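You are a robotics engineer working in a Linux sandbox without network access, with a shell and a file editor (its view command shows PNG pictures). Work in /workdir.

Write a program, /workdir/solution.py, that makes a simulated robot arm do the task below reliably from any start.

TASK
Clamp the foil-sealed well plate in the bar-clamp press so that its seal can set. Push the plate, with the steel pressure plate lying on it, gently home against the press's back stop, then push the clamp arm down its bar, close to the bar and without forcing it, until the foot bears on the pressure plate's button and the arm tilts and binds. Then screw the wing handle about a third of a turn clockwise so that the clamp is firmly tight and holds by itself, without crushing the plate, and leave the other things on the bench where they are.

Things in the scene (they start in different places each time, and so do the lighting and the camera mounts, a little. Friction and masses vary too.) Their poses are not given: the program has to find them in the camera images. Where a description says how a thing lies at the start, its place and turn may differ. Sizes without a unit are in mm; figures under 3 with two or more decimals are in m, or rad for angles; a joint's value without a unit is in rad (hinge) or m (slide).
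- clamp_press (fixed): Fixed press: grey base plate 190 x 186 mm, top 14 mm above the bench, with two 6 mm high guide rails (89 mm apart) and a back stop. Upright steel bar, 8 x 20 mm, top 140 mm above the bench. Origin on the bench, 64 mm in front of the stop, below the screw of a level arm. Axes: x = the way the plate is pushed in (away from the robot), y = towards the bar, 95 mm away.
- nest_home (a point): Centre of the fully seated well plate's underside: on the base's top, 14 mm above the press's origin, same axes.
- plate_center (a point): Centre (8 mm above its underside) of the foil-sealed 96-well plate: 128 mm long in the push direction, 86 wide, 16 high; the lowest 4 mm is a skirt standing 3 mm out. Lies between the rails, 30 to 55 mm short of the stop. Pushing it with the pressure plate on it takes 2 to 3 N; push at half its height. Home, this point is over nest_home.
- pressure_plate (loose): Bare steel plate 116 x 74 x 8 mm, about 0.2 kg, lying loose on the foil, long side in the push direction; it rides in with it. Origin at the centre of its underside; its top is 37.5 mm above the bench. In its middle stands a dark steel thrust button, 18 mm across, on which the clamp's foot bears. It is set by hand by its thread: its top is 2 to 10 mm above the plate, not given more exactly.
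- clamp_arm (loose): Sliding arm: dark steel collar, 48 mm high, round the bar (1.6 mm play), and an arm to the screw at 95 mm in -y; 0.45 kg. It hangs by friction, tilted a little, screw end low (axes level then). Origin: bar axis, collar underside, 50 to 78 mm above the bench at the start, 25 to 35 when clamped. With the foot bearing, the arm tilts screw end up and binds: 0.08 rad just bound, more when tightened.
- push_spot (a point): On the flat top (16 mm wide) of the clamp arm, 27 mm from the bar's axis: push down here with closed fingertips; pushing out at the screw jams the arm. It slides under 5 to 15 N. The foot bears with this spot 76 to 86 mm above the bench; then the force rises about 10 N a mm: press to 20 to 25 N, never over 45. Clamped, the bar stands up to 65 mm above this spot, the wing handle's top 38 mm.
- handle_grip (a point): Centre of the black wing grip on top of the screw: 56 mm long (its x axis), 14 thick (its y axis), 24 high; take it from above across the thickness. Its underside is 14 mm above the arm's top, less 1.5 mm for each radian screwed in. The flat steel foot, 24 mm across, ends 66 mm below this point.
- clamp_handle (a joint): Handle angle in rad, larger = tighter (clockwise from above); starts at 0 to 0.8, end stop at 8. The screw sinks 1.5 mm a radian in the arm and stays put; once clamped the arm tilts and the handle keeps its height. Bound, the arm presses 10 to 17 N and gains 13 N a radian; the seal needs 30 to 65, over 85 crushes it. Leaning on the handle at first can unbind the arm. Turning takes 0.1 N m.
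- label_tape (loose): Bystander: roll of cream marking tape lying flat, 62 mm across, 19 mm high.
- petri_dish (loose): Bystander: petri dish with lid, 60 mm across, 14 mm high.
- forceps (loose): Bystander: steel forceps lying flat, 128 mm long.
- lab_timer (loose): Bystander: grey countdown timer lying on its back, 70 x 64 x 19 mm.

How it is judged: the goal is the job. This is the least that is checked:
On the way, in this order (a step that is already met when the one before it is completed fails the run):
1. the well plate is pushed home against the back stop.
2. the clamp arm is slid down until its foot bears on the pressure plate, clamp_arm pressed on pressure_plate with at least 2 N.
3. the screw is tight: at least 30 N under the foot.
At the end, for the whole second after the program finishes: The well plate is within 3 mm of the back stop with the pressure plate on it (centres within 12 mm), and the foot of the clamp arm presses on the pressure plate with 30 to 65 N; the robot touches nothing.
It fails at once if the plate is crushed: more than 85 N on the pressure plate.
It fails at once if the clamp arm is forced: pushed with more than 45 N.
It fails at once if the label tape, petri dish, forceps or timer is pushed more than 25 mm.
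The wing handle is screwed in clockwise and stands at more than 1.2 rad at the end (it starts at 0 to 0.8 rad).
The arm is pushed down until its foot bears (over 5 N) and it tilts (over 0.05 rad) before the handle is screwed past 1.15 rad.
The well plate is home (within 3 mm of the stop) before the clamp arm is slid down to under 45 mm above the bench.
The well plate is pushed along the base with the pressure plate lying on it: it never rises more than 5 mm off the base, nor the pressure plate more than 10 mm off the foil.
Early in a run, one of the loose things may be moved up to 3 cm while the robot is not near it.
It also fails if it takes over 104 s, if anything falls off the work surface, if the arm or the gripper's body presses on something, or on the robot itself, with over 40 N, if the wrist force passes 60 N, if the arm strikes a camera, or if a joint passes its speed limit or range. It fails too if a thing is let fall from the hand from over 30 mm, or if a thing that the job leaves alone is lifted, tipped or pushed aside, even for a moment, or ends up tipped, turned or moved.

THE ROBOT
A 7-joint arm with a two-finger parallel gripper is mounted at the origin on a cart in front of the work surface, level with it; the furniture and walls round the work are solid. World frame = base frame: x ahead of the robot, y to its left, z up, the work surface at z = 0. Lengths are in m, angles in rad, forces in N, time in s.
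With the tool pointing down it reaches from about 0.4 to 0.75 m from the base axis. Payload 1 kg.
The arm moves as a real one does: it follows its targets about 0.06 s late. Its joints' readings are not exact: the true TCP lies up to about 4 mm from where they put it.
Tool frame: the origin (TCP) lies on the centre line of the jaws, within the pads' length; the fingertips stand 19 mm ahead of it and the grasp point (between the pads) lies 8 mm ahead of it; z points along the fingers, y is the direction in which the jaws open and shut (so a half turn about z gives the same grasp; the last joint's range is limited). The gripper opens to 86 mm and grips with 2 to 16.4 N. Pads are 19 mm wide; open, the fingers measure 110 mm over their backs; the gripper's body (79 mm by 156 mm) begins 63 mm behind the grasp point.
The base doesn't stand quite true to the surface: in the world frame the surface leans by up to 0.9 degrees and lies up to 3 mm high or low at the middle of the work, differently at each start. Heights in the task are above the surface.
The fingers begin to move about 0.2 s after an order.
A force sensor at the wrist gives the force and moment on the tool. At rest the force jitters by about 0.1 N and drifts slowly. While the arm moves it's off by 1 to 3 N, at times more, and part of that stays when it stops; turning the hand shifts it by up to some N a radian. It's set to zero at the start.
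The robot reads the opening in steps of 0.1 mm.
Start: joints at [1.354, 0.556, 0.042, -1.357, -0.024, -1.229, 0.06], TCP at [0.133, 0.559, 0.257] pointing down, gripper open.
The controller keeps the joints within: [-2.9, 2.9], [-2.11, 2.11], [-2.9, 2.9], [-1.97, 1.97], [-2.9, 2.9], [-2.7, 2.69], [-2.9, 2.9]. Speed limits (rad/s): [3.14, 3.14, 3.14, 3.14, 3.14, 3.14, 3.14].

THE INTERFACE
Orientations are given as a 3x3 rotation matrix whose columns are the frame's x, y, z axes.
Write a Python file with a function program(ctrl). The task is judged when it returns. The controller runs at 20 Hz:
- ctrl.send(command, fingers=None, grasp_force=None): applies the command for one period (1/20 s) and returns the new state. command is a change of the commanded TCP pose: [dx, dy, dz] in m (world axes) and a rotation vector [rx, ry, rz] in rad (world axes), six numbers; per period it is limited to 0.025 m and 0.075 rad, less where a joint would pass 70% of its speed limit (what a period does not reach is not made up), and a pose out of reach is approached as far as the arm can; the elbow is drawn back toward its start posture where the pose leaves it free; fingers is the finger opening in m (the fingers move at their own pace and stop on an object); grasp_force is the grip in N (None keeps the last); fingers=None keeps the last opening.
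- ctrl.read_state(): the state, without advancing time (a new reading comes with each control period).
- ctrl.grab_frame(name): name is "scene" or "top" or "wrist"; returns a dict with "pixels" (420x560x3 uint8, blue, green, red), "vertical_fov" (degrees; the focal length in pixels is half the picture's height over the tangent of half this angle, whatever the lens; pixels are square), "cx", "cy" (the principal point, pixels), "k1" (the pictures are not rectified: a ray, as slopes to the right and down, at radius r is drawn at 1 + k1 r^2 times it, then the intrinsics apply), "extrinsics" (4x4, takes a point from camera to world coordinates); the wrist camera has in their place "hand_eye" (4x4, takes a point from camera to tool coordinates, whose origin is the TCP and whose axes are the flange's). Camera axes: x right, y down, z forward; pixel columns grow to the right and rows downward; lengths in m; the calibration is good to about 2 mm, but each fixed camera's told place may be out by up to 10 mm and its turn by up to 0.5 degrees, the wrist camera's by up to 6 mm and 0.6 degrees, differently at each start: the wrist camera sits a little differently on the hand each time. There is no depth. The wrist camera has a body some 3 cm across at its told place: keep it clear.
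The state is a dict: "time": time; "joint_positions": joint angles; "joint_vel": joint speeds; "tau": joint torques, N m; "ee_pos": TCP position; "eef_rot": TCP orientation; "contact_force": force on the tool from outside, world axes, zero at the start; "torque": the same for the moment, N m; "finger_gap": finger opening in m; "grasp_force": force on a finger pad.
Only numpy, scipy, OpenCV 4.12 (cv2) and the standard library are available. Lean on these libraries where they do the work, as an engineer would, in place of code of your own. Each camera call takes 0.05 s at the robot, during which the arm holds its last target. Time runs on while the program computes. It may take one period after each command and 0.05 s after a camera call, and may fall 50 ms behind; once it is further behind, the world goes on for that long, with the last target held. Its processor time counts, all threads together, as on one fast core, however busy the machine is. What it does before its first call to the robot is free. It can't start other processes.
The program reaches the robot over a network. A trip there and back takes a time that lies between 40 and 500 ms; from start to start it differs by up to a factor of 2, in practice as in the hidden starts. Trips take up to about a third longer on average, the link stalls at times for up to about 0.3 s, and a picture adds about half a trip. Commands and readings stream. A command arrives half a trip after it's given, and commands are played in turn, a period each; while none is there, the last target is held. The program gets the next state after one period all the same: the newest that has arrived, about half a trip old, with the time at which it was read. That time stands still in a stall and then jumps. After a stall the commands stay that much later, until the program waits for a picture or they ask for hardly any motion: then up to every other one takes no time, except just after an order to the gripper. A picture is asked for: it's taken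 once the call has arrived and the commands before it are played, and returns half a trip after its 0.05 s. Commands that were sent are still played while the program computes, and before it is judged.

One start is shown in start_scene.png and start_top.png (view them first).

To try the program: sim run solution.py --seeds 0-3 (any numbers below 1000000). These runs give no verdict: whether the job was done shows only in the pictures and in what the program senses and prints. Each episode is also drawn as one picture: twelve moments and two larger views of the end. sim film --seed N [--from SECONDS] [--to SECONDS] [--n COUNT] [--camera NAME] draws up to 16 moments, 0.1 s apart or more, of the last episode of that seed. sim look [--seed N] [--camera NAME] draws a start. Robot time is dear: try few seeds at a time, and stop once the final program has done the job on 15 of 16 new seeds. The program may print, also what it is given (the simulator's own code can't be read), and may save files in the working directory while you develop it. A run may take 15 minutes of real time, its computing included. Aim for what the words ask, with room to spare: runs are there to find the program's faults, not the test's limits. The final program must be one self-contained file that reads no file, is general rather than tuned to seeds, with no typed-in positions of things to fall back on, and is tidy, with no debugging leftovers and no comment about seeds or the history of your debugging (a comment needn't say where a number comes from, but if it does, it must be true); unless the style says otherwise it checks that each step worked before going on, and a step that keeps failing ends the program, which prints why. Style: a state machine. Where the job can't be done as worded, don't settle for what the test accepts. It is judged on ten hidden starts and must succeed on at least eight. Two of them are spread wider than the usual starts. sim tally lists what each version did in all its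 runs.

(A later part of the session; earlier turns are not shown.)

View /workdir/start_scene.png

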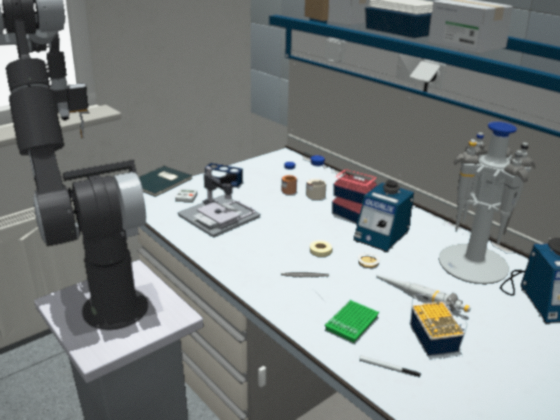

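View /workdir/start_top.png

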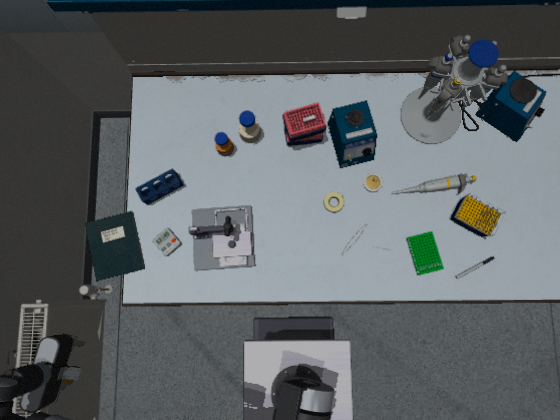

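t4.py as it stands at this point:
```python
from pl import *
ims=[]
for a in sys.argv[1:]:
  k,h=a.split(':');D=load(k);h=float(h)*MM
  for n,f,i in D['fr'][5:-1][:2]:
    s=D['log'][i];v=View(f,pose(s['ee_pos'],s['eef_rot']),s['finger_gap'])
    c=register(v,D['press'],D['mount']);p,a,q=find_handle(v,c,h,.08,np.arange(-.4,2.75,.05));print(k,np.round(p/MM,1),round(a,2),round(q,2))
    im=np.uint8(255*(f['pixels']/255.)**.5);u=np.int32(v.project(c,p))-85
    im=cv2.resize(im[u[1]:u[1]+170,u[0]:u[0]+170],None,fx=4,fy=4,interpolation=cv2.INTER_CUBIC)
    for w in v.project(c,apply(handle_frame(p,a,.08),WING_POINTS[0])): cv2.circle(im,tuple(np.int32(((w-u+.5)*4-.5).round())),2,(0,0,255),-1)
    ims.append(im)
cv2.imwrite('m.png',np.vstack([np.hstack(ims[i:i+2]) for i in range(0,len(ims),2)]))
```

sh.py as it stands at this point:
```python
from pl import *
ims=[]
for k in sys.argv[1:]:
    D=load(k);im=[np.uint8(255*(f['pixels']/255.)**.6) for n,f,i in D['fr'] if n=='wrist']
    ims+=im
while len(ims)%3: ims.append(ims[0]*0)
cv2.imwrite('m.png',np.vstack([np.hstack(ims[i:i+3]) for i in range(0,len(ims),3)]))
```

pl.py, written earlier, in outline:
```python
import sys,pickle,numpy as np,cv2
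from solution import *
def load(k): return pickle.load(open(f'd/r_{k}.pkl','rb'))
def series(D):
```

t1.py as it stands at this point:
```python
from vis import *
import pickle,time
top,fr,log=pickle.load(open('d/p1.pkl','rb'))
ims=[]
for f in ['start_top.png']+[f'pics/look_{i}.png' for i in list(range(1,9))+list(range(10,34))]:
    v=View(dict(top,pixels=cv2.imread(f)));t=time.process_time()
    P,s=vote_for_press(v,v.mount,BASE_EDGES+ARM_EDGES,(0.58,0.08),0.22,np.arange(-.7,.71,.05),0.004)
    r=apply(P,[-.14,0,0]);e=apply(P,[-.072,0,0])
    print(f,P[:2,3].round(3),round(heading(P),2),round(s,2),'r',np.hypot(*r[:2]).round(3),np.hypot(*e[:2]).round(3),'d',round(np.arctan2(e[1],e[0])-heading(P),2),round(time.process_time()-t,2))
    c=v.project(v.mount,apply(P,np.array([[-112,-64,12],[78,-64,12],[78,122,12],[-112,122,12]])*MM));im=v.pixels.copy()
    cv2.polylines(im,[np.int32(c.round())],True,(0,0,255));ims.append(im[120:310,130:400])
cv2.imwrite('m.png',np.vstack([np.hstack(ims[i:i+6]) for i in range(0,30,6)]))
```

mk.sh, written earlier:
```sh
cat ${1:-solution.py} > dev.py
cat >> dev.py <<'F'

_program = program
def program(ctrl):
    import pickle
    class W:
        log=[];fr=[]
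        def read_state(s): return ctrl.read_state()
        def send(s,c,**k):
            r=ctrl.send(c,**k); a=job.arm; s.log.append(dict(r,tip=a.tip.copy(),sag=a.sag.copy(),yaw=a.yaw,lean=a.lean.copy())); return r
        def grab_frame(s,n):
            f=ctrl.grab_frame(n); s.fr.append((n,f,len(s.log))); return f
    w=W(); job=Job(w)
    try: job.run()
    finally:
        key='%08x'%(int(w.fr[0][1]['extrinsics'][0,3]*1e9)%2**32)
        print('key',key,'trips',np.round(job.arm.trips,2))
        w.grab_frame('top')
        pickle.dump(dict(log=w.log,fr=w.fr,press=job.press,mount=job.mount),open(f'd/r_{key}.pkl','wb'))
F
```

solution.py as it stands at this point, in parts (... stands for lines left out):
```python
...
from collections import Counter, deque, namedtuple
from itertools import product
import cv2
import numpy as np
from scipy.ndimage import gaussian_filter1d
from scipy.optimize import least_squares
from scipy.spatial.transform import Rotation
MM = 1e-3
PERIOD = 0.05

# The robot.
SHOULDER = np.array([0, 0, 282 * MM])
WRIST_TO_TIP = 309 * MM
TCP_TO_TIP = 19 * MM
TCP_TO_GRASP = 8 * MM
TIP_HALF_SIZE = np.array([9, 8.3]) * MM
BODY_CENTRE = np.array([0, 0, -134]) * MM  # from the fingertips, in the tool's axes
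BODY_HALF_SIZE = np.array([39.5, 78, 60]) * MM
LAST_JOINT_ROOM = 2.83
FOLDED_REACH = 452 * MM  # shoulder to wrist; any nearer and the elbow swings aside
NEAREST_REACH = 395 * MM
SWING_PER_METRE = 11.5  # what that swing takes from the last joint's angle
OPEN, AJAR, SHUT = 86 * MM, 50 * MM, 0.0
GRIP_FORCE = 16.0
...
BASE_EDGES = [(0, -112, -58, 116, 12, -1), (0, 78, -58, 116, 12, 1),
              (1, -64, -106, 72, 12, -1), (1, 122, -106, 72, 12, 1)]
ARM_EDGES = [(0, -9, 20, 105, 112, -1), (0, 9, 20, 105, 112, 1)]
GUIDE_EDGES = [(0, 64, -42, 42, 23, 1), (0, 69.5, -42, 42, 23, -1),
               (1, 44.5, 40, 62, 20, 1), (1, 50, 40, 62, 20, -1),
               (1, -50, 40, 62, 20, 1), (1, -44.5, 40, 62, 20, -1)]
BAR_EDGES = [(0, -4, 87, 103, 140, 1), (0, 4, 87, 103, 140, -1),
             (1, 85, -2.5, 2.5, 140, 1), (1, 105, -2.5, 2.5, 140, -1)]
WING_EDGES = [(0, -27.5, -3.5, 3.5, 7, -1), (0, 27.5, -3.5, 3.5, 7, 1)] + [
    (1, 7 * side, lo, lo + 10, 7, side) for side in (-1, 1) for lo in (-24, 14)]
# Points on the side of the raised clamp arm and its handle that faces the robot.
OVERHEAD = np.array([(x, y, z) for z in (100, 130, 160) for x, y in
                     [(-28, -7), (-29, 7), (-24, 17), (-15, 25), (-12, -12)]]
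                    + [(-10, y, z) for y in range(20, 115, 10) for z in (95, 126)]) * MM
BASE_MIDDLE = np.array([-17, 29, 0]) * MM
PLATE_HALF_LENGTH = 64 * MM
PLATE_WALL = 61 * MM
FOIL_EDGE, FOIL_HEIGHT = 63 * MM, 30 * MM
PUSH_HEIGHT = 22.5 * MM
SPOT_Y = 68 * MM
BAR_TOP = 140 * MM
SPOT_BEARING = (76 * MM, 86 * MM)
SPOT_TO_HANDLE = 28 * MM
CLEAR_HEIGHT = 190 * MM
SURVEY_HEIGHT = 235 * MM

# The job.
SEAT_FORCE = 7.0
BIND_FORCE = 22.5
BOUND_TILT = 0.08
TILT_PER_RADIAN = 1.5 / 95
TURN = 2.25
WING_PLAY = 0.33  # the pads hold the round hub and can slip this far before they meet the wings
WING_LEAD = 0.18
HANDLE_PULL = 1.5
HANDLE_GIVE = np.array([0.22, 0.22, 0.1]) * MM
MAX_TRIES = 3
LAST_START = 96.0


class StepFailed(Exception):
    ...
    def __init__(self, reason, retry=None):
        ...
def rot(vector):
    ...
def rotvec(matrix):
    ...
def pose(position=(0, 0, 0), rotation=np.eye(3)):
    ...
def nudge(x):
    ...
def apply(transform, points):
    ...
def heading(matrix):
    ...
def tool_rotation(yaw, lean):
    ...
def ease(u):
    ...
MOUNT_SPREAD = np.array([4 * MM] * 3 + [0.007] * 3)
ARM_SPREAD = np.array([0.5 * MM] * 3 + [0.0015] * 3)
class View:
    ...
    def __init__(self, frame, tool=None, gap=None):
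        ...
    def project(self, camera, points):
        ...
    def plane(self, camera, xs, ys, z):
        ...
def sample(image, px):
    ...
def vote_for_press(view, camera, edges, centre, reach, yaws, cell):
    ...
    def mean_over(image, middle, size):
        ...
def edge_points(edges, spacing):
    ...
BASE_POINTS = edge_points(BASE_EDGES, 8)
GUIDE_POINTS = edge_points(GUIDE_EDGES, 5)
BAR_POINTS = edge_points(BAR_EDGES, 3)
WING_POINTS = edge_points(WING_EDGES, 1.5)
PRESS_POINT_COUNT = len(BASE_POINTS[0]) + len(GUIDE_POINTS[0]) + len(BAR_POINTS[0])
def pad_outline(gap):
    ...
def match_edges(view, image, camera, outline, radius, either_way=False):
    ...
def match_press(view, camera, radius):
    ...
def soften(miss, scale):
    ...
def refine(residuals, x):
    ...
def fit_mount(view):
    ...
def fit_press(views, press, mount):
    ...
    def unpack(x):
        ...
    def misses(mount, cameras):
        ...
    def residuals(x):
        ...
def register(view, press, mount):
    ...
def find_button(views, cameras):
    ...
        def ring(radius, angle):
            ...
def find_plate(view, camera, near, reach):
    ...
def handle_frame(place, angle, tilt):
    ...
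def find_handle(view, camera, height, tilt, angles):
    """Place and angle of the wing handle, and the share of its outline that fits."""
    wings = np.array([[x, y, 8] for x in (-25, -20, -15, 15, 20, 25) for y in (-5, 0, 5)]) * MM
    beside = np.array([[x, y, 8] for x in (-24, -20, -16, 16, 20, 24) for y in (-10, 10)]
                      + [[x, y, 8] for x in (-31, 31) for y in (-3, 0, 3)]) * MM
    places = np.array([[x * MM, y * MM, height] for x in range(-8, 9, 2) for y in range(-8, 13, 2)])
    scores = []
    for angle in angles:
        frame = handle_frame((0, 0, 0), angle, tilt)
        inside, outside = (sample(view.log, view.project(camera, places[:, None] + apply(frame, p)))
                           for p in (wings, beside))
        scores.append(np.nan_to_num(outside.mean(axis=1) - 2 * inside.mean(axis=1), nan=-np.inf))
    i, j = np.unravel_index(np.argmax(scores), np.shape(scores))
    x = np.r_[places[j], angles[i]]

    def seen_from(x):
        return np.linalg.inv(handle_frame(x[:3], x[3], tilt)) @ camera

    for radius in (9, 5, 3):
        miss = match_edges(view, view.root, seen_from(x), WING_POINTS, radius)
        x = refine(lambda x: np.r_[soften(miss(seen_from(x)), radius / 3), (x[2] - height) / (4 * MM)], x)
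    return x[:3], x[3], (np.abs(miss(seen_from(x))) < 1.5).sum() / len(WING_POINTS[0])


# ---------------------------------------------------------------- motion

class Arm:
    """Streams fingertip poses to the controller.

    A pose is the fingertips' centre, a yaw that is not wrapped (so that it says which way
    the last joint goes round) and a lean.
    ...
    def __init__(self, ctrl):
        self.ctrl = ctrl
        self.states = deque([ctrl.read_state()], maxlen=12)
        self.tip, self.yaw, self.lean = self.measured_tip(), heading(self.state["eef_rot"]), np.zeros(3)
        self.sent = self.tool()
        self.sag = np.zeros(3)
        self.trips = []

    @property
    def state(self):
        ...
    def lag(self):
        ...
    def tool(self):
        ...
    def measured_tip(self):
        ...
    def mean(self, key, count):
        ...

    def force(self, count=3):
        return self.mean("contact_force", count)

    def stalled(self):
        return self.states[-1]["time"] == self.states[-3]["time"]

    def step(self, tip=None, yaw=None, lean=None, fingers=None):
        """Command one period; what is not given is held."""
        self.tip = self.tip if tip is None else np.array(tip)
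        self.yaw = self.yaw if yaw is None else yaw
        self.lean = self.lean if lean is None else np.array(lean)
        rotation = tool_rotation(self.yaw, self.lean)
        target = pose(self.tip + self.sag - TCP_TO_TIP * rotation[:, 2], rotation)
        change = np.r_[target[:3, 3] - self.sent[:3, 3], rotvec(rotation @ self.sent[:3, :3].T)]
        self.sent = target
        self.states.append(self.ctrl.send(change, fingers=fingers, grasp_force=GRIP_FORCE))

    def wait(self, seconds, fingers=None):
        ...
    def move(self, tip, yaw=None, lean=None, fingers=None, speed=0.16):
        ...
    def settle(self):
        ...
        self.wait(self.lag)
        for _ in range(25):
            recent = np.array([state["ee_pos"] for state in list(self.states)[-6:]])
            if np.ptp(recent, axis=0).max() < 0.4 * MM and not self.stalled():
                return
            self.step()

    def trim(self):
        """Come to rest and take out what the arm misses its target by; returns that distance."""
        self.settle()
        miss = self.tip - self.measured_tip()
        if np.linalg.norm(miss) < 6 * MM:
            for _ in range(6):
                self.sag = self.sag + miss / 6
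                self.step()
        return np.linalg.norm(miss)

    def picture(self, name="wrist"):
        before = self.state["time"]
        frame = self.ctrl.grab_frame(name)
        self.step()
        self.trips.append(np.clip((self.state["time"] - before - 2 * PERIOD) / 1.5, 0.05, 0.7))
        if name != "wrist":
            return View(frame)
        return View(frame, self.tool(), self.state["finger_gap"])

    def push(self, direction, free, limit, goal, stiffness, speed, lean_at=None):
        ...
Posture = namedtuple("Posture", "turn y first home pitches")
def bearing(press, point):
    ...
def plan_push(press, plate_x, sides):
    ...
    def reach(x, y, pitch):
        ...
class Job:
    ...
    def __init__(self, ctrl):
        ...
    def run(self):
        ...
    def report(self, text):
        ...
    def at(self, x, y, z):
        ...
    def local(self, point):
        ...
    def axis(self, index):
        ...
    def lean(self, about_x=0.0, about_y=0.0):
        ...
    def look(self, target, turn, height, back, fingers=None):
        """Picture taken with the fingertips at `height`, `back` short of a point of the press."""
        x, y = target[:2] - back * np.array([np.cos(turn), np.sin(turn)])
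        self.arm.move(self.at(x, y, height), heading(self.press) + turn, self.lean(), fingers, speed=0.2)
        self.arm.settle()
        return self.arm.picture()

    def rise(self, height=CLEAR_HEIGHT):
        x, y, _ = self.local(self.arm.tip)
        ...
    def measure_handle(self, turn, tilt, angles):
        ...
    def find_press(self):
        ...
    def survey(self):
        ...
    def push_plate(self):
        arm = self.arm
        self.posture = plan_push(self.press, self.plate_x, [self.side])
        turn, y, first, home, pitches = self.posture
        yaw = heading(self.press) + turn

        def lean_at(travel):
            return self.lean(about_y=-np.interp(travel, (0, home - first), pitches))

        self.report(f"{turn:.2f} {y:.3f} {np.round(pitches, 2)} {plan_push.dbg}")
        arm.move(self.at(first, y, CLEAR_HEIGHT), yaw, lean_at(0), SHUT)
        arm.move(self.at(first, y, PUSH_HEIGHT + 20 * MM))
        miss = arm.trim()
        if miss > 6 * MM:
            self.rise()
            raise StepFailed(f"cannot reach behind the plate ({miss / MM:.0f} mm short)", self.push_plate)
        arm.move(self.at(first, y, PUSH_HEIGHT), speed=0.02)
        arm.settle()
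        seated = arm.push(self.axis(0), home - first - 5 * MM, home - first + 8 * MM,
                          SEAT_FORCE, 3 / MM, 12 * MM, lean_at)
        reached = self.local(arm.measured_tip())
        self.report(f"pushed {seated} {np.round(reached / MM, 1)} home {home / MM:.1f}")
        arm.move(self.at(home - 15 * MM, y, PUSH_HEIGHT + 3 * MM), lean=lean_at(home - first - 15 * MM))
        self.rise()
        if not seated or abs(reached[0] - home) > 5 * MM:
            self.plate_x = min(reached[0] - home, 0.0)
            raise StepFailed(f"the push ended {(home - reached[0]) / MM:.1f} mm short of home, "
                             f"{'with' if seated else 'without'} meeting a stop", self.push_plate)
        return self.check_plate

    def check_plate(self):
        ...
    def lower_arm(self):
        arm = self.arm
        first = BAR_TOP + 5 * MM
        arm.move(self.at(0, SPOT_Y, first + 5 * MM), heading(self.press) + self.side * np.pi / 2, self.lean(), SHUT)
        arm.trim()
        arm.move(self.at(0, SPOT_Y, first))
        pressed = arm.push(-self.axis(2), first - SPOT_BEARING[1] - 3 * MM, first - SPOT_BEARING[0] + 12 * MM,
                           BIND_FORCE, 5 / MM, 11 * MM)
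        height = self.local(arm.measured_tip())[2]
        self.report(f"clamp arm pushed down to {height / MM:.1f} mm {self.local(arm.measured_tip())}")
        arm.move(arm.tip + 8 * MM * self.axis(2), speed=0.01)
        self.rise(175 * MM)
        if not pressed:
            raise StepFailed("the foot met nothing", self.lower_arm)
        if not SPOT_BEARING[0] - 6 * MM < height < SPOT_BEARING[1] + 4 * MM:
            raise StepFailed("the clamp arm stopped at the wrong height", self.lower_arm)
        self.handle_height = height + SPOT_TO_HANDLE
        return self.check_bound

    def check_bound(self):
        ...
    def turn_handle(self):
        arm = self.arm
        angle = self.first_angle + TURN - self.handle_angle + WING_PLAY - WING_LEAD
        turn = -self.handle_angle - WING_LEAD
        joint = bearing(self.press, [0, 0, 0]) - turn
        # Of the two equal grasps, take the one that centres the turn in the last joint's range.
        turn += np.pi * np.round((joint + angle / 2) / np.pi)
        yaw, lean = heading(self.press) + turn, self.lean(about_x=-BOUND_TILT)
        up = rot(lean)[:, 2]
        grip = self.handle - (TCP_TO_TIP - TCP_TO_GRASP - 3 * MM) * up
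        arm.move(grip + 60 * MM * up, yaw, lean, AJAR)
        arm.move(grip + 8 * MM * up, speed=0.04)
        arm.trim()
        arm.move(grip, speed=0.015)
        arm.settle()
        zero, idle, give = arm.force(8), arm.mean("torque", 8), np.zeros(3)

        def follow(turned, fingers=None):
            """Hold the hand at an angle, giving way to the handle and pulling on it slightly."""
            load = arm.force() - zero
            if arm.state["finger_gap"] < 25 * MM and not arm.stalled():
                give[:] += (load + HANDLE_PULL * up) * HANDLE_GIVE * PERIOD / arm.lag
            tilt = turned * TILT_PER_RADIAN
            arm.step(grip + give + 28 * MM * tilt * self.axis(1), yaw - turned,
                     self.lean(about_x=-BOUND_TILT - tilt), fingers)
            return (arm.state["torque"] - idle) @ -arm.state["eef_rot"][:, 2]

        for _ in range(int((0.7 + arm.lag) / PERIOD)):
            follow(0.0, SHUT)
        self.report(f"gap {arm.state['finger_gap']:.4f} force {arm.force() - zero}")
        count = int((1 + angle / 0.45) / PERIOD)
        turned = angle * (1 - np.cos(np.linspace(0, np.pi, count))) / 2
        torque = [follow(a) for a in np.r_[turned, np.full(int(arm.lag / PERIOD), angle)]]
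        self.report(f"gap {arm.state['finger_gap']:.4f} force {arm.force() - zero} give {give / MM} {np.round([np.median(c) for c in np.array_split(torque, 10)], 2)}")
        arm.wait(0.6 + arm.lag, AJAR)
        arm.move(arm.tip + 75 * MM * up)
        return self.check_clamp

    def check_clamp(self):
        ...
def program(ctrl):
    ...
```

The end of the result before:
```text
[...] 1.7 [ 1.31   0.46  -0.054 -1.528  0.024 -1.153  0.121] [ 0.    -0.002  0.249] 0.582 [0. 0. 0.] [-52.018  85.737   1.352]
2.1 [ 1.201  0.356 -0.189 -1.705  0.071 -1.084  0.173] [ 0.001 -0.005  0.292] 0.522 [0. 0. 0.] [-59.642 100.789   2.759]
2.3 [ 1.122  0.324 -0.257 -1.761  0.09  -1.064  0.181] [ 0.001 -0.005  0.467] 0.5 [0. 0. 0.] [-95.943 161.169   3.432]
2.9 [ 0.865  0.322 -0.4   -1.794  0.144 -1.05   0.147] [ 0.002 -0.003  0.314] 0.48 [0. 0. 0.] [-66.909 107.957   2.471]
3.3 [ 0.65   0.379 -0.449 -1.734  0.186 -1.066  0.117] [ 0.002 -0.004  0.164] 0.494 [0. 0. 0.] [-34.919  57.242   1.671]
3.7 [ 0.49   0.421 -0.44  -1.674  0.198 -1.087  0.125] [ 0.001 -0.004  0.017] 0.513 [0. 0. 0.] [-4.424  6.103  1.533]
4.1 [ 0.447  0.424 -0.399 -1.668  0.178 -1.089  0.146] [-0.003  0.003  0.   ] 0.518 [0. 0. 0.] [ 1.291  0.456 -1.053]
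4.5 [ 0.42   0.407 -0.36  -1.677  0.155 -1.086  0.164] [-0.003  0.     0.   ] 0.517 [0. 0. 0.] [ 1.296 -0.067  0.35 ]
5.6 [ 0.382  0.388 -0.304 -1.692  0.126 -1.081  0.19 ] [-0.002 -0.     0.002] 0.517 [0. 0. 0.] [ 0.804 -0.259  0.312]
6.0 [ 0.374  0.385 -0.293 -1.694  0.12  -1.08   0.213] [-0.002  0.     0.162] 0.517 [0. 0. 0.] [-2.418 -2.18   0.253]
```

```bash
cd /workdir; cat > ed.py <<'E'
s=open('solution.py').read()
def rep(a,b):
    global s
    assert s.count(a)==1,a
    s=s.replace(a,b)
def between(a,b,new):
    global s
    i=s.index(a);j=s.index(b,i);s=s[:i]+new+s[j:]
def save(): open('solution.py','w').write(s)
E
python3 - <<'E'
from ed import *
rep('''        self.tip, self.yaw, self.lean = self.measured_tip(), heading(self.state["eef_rot"]), np.zeros(3)
        self.sent = self.tool()
        self.sag = np.zeros(3)
        self.trips = []
''','''        self.trips = []
        self.yaw = heading(self.state["eef_rot"])
        self.resync()
''')
rep("self.tip + self.sag - TCP","self.tip - TCP")
rep('''    def step(self, tip=None''','''    def resync(self):
        """Take the resting arm's measured pose as the commanded one, so no offset is carried on."""
        self.sent, self.tip = self.tool(), self.measured_tip()
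        self.lean = rotvec(self.sent[:3, :3] @ tool_rotation(self.yaw, np.zeros(3)).T)

    def step(self, tip=None''')
between("    def trim(self):","    def picture(",'''    def trim(self):
        """Come to rest and take out what the arm misses its target by; returns whether it could."""
        tip, lean = self.tip, self.lean
        for _ in range(3):
            self.settle()
            self.resync()
            near = np.linalg.norm(tip - self.tip) < 3 * MM and np.linalg.norm(lean - self.lean) < 0.03
            self.move(tip, lean=lean)
            if near:
                return True
        return False

''')
rep('''        miss = arm.trim()
        if miss > 6 * MM:
            self.rise()
            raise StepFailed(f"cannot reach behind the plate ({miss / MM:.0f} mm short)", self.push_plate)
''','''        if not arm.trim():
            self.rise()
            raise StepFailed("cannot reach behind the plate", self.push_plate)
''')
rep('''        self.arm.settle()
        return self.arm.picture()
''','''        self.arm.settle()
        view = self.arm.picture()
        self.arm.resync()
        return view
''')
between("    x = np.r_[places[j], angles[i]]","# ---------------------------------------------------------------- motion",'''    x = np.r_[places[j, :2], angles[i]]

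    def seen_from(x):
        return np.linalg.inv(handle_frame([x[0], x[1], height], x[2], tilt)) @ camera

    # Cutting off everything brighter than the handle hides the edges of shadows beside it.
    black = np.median(sample(view.log, view.project(seen_from(x), wings[None])))
    image = np.minimum(view.log, black + 0.7)
    for radius in (7, 4, 3):
        miss = match_edges(view, image, seen_from(x), WING_POINTS, radius)
        x = refine(lambda x: np.r_[soften(miss(seen_from(x)), radius / 2), x[:2] / (20 * MM), x[2] - angles[i]], x)
    fit = (np.abs(miss(seen_from(x))) < 2).sum() / len(WING_POINTS[0])
    return np.r_[x[:2], height], x[2], fit


''')
rep("(0, -27.5, -3.5, 3.5, 7, -1), (0, 27.5, -3.5, 3.5, 7, 1)","(0, -27.4, -3.5, 3.5, 7, -1), (0, 27.4, -3.5, 3.5, 7, 1)")
rep("(1, 7 * side,","(1, 6.7 * side,")
rep("SPOT_TO_HANDLE = 28 * MM","SPOT_TO_HANDLE = 28.5 * MM")
rep("WING_PLAY = 0.33  # the pads hold the round hub and can slip this far before they meet the wings\nWING_LEAD = 0.18\n","")
rep("TCP_TO_GRASP = 8 * MM\n","")
rep("angle = self.first_angle + TURN - self.handle_angle + WING_PLAY - WING_LEAD\n        turn = -self.handle_angle - WING_LEAD","angle = self.first_angle + TURN - self.handle_angle + 0.08\n        turn = -self.handle_angle")
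rep("grip = self.handle - (TCP_TO_TIP - TCP_TO_GRASP - 3 * MM) * up","# The pads take the upper half of the wing; lower down they would close on its round hub.\n        grip = self.handle - 3 * MM * up")
rep("give[:] += (load + HANDLE_PULL * up)","pull = HANDLE_PULL * max(1 - 2 * turned / angle, 0)\n                give[:] += (load + pull * up)")
rep("for a in np.r_[turned, np.full(int(arm.lag / PERIOD), angle)]]","for a in turned]")
rep("        arm.move(grip + 60 * MM * up, yaw, lean, AJAR)\n        arm.move(grip + 8 * MM * up, speed=0.04)\n        arm.trim()\n        arm.move(grip, speed=0.015)","        arm.move(grip + 50 * MM * up, yaw, lean, AJAR)\n        arm.move(grip + 6 * MM * up, speed=0.04)\n        arm.trim()\n        arm.move(grip, speed=0.012)")
rep("arm.move(arm.tip + 8 * MM * self.axis(2), speed=0.01)","arm.move(arm.tip + 10 * MM * self.axis(2), speed=0.01)")
save()
E
sed -i 's/sag=a.sag.copy()/sag=np.zeros(3)/' mk.sh; python3 t4.py 12fd040a:108.2 10117eb7:111.1; sh mk.sh; sim run dev.py --seeds 20,9,25
```

```text
12fd040a [  1.    1.9 108.2] 0.69 1.0
12fd040a [  0.2   3.  108.2] 2.6 0.97
10117eb7 [  0.5   1.5 111.1] 0.6 1.0
10117eb7 [ -0.7   2.9 111.1] -0.12 0.84
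seed 20: ran (64.11 s, 0.47 s of it while the program computed)
  peaks (forces smoothed over 0.04 s; joint_speed as a share of its limit): {'wrist_N': 24.06, 'joint_speed': 0.47}
  printed:
     10.7 s  press at [ 0.5332  0.1852 -0.0013], 0.03 rad (fit 0.79 1.00); button at [-48.   1.] mm 0.78 (np.float64(-0.058499999999999996), np.float32(0.0015765247))
     10.7 s  3.13 0.000 [-0.    0.18] (np.float64(14.7), np.float64(0.07))
     23.3 s  pushed True [-70.8  -0.1  22. ] home -70.1
     27.9 s  plate 0.7 mm short of home (contrast 0.150)
     39.4 s  clamp arm pushed down to 79.8 mm [0.0002122  0.06824934 0.07977584]
     44.4 s  handle at [  0.7   2.  108.3] mm, 0.19 rad (fit 1.00)
     51.2 s  gap 0.0141 force [0.04563354 0.40943609 0.12022636]
     57.4 s  gap 0.0147 force [-1.94178128 -1.6764398   5.47920984] give [-2.457388    1.2684323   0.13189849] [0.01 0.13 0.16 0.18 0.2  0.22 0.26 0.28 0.29 0.3 ]
     62.5 s  handle at [ -0.6   3.5 108.3] mm, 2.45 rad (fit 1.00)
     62.5 s  done: the plate is clamped
    key 126c841d trips [0.09 0.23 0.14 0.15 0.24 0.15 0.16]
seed 9: ran (67.48 s, 0.41 s of it while the program computed)
  peaks (forces smoothed over 0.04 s; joint_speed as a share of its limit): {'wrist_N': 23.17, 'joint_speed': 0.42}
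  printed:
     11.8 s  press at [ 0.5352  0.0346 -0.0026], 0.15 rad (fit 0.92 1.00); button at [-38.   1.] mm 0.73 (np.float64(-0.037999999999999985), np.float32(0.15859751))
     11.8 s  -2.94 -0.020 [-0.04  0.12] (np.float64(14.5), np.float64(0.15))
     24.7 s  pushed True [-71.3 -19.4  22.5] home -71.5
     29.9 s  plate 0.2 mm short of home (contrast 0.158)
     42.4 s  clamp arm pushed down to 77.1 mm [0.00030963 0.06790403 0.07712768]
     46.5 s  handle at [-1.000e-01  1.600e+00  1.056e+02] mm, 0.26 rad (fit 1.00)
     53.7 s  gap 0.0141 force [-0.3377902   0.91769527  1.20319385]
     59.8 s  gap 0.0145 force [-4.13769283 -0.18166355  5.91922722] give [-3.46655841 -0.44105768  0.61501669] [0.03 0.12 0.16 0.17 0.2  0.23 0.25 0.28 0.29 0.31]
     65.7 s  handle at [ -0.7   3.  105.6] mm, 2.51 rad (fit 0.94)
     65.7 s  done: the plate is clamped
    key 12413705 trips [0.14 0.24 0.25 0.26 0.32 0.23 0.4 ]
seed 25: ran (67.38 s, 0.47 s of it while the program computed)
  peaks (forces smoothed over 0.04 s; joint_speed as a share of its limit): {'wrist_N': 22.74, 'joint_speed': 0.46}
  printed:
     11.6 s  press at [ 0.6218  0.0505 -0.002 ], -0.05 rad (fit 0.80 0.95); button at [-51.   0.] mm 0.92 (np.float64(-0.05199999999999999), np.float32(0.11136117))
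     11.6 s  3.01 0.000 [0.15 0.18] (np.float64(14.3), 0.0)
     24.2 s  pushed True [-71.9  -0.2  21.8] home -71.0
     28.9 s  plate 1.5 mm short of home (contrast 0.109)
     42.7 s  clamp arm pushed down to 76.9 mm [0.00058625 0.06796819 0.07689976]
     46.9 s  handle at [  0.3   1.9 105.4] mm, 0.47 rad (fit 1.00)
     54.1 s  gap 0.0139 force [ 0.45111918  0.63551885 -0.15338286]
     60.2 s  gap 0.0144 force [-1.94380384 -0.51182219  6.50748058] give [-2.13982597  0.59410879 -0.0492397 ] [-0.01  0.12  0.15  0.16  0.18  0.21  0.23  0.23  0.27  0.28]
     65.8 s  handle at [ -0.9   3.2 105.4] mm, 2.76 rad (fit 1.00)
     65.8 s  done: the plate is clamped
    key 129cc4a7 trips [0.1  0.16 0.18 0.19 0.17 0.16 0.28]
seed 9 drawn, picture: /workdir/pics/film_9_9.png
seed 20 drawn, picture: /workdir/pics/film_9_20.png
seed 25 drawn, picture: /workdir/pics/film_9_25.png
3 run
```

```bash
cd /workdir; python3 pl.py 12413705 14 63 m2.png; python3 sh.py 129cc4a7 12413705; sim film --seed 9 --from 18 --to 26 --n 4 --camera wrist
```

View /workdir/m2.png

View /workdir/m.png

```text
picture: /workdir/pics/part_0_9.png
```

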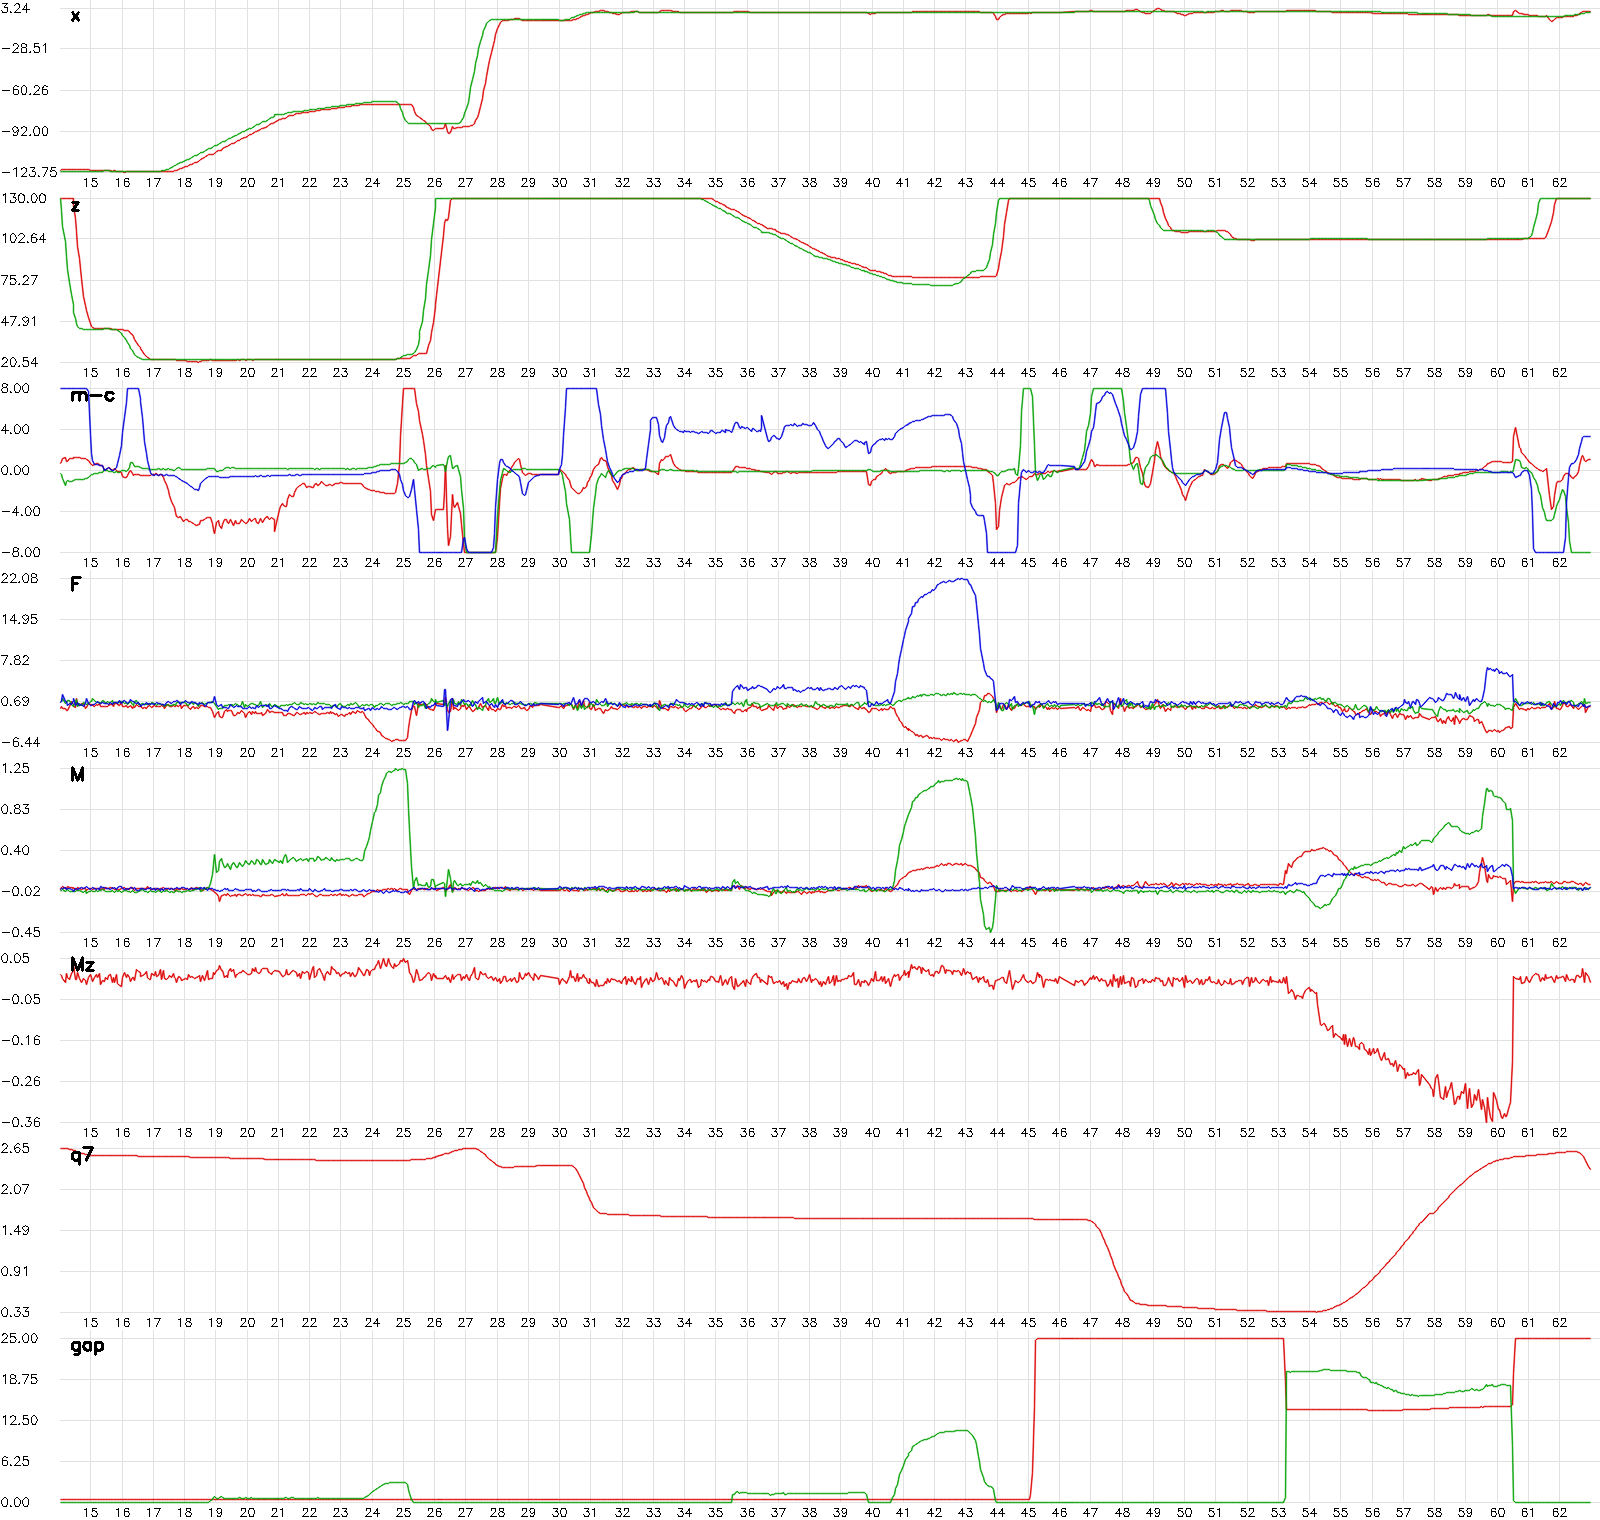

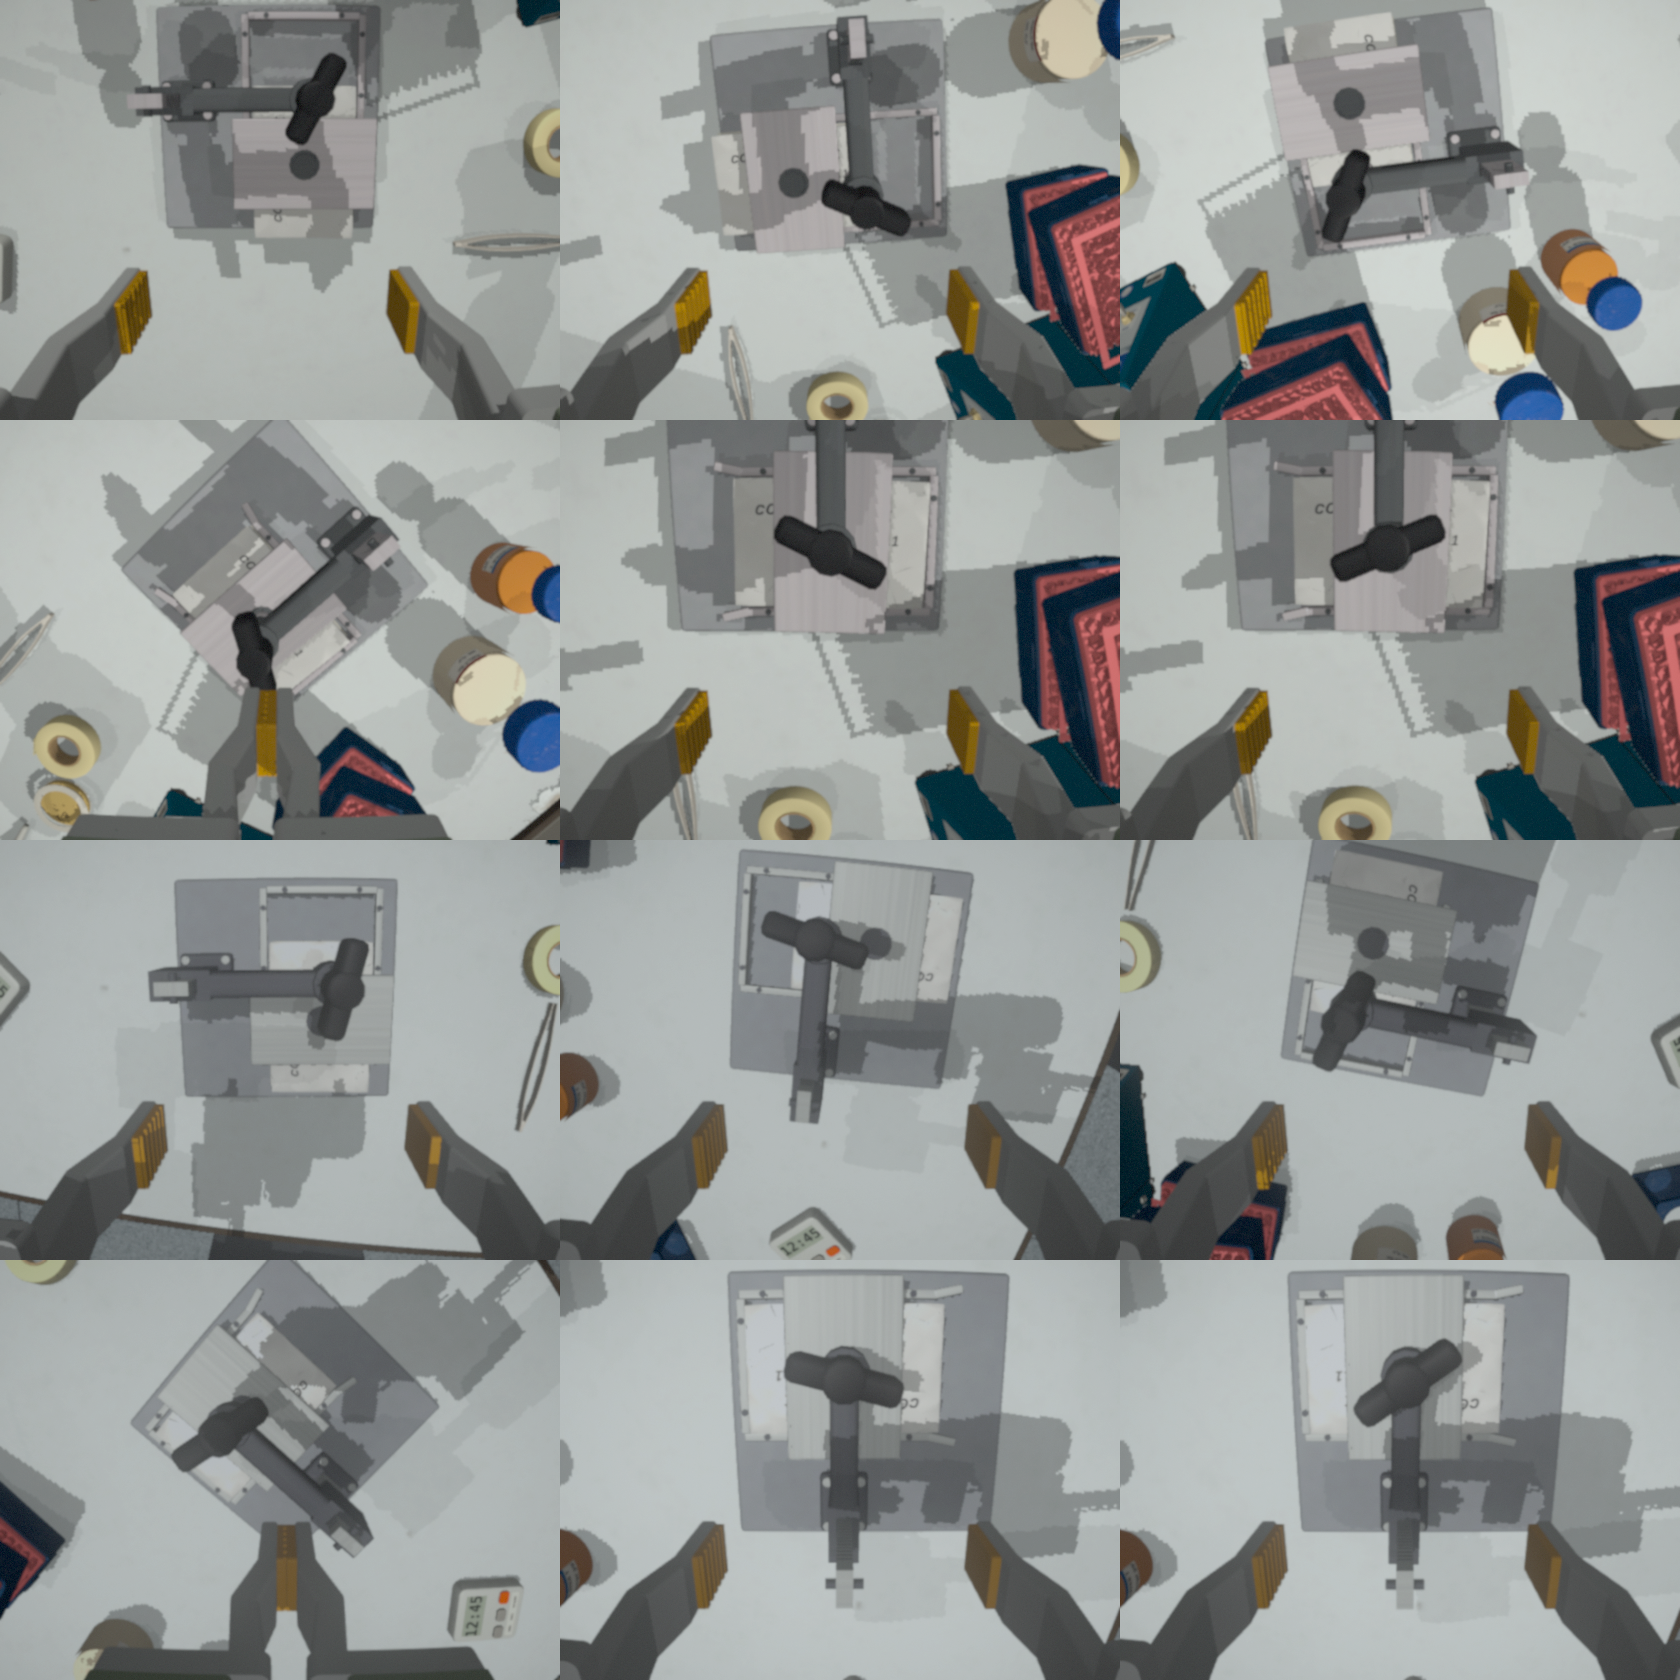

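```bash
cd /workdir; cat > t5.py <<'E'
from pl import *
for k in sys.argv[1:]:
    D=load(k);V=[]
    for n,f,i in D['fr'][1:4]:
        s=D['log'][i];v=View(f,pose(s['ee_pos'],s['eef_rot']),s['finger_gap']);V.append((v,register(v,D['press'],D['mount'])))
    best=None
    for h in np.arange(114,156,2)*MM:
        r=[find_handle(v,c,h,-.04,np.arange(-.2,1,.05)) for v,c in V];p=np.array([a[0] for a in r]);e=p.std(0).sum()
        if best is None or e<best[0]: best=(e,p.mean(0))
    print(k,'hanging handle',np.round(best[1]/MM,1),round(best[0]/MM,2))
E
python3 t5.py 12fd040a 10117eb7 126c841d 12413705 129cc4a7
for s in $(seq 100 171); do sim look --seed $s --camera top; done | sed 's/picture: //' > looks.txt
cat > t1.py <<'E'
from solution import *
import pickle
top,fr,log=pickle.load(open('d/p1.pkl','rb'))
ims=[];R=[]
for f in open('looks.txt').read().split():
    im=cv2.imread(f);v=View(dict(top,pixels=im))
    P,s=vote_for_press(v,v.mount,BASE_EDGES+ARM_EDGES,(0.58,0.08),0.22,np.arange(-.7,.71,.05),0.004);R.append([*P[:2,3],heading(P),s])
    c=v.project(v.mount,apply(P,np.array([[-112,-64,12],[78,-64,12],[78,122,12],[-112,122,12]])*MM))
    cv2.polylines(im,[np.int32(c.round())],True,(0,0,255));im=im[130:285,165:345].copy();cv2.putText(im,'%d %.2f'%(100+len(ims),s),(2,12),0,.45,(200,0,0));ims.append(im)
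R=np.array(R);print(R.min(0),R.max(0),np.sort(R[:,3])[:8])
cv2.imwrite('m.png',np.vstack([np.hstack(ims[i:i+9]) for i in range(0,72,9)]))
E
python3 t1.py
```

View /workdir/m.png

```text
12fd040a hanging handle [ -0.4  -1.3 130. ] 0.59
10117eb7 hanging handle [ 1.0e-01 -1.9e+00  1.4e+02] 0.38
126c841d hanging handle [  0.5  -2.1 114. ] 0.32
12413705 hanging handle [ -0.5  -1.8 138. ] 0.93
129cc4a7 hanging handle [ -0.2  -1.9 114. ] 0.59
[ 0.46143813 -0.06335426 -0.2         0.5819276 ] [0.63805193 0.24247963 0.25       0.96612281] [0.5819276  0.62184155 0.6260553  0.6302622  0.64514017 0.65660572
 0.66136926 0.664684  ]
```

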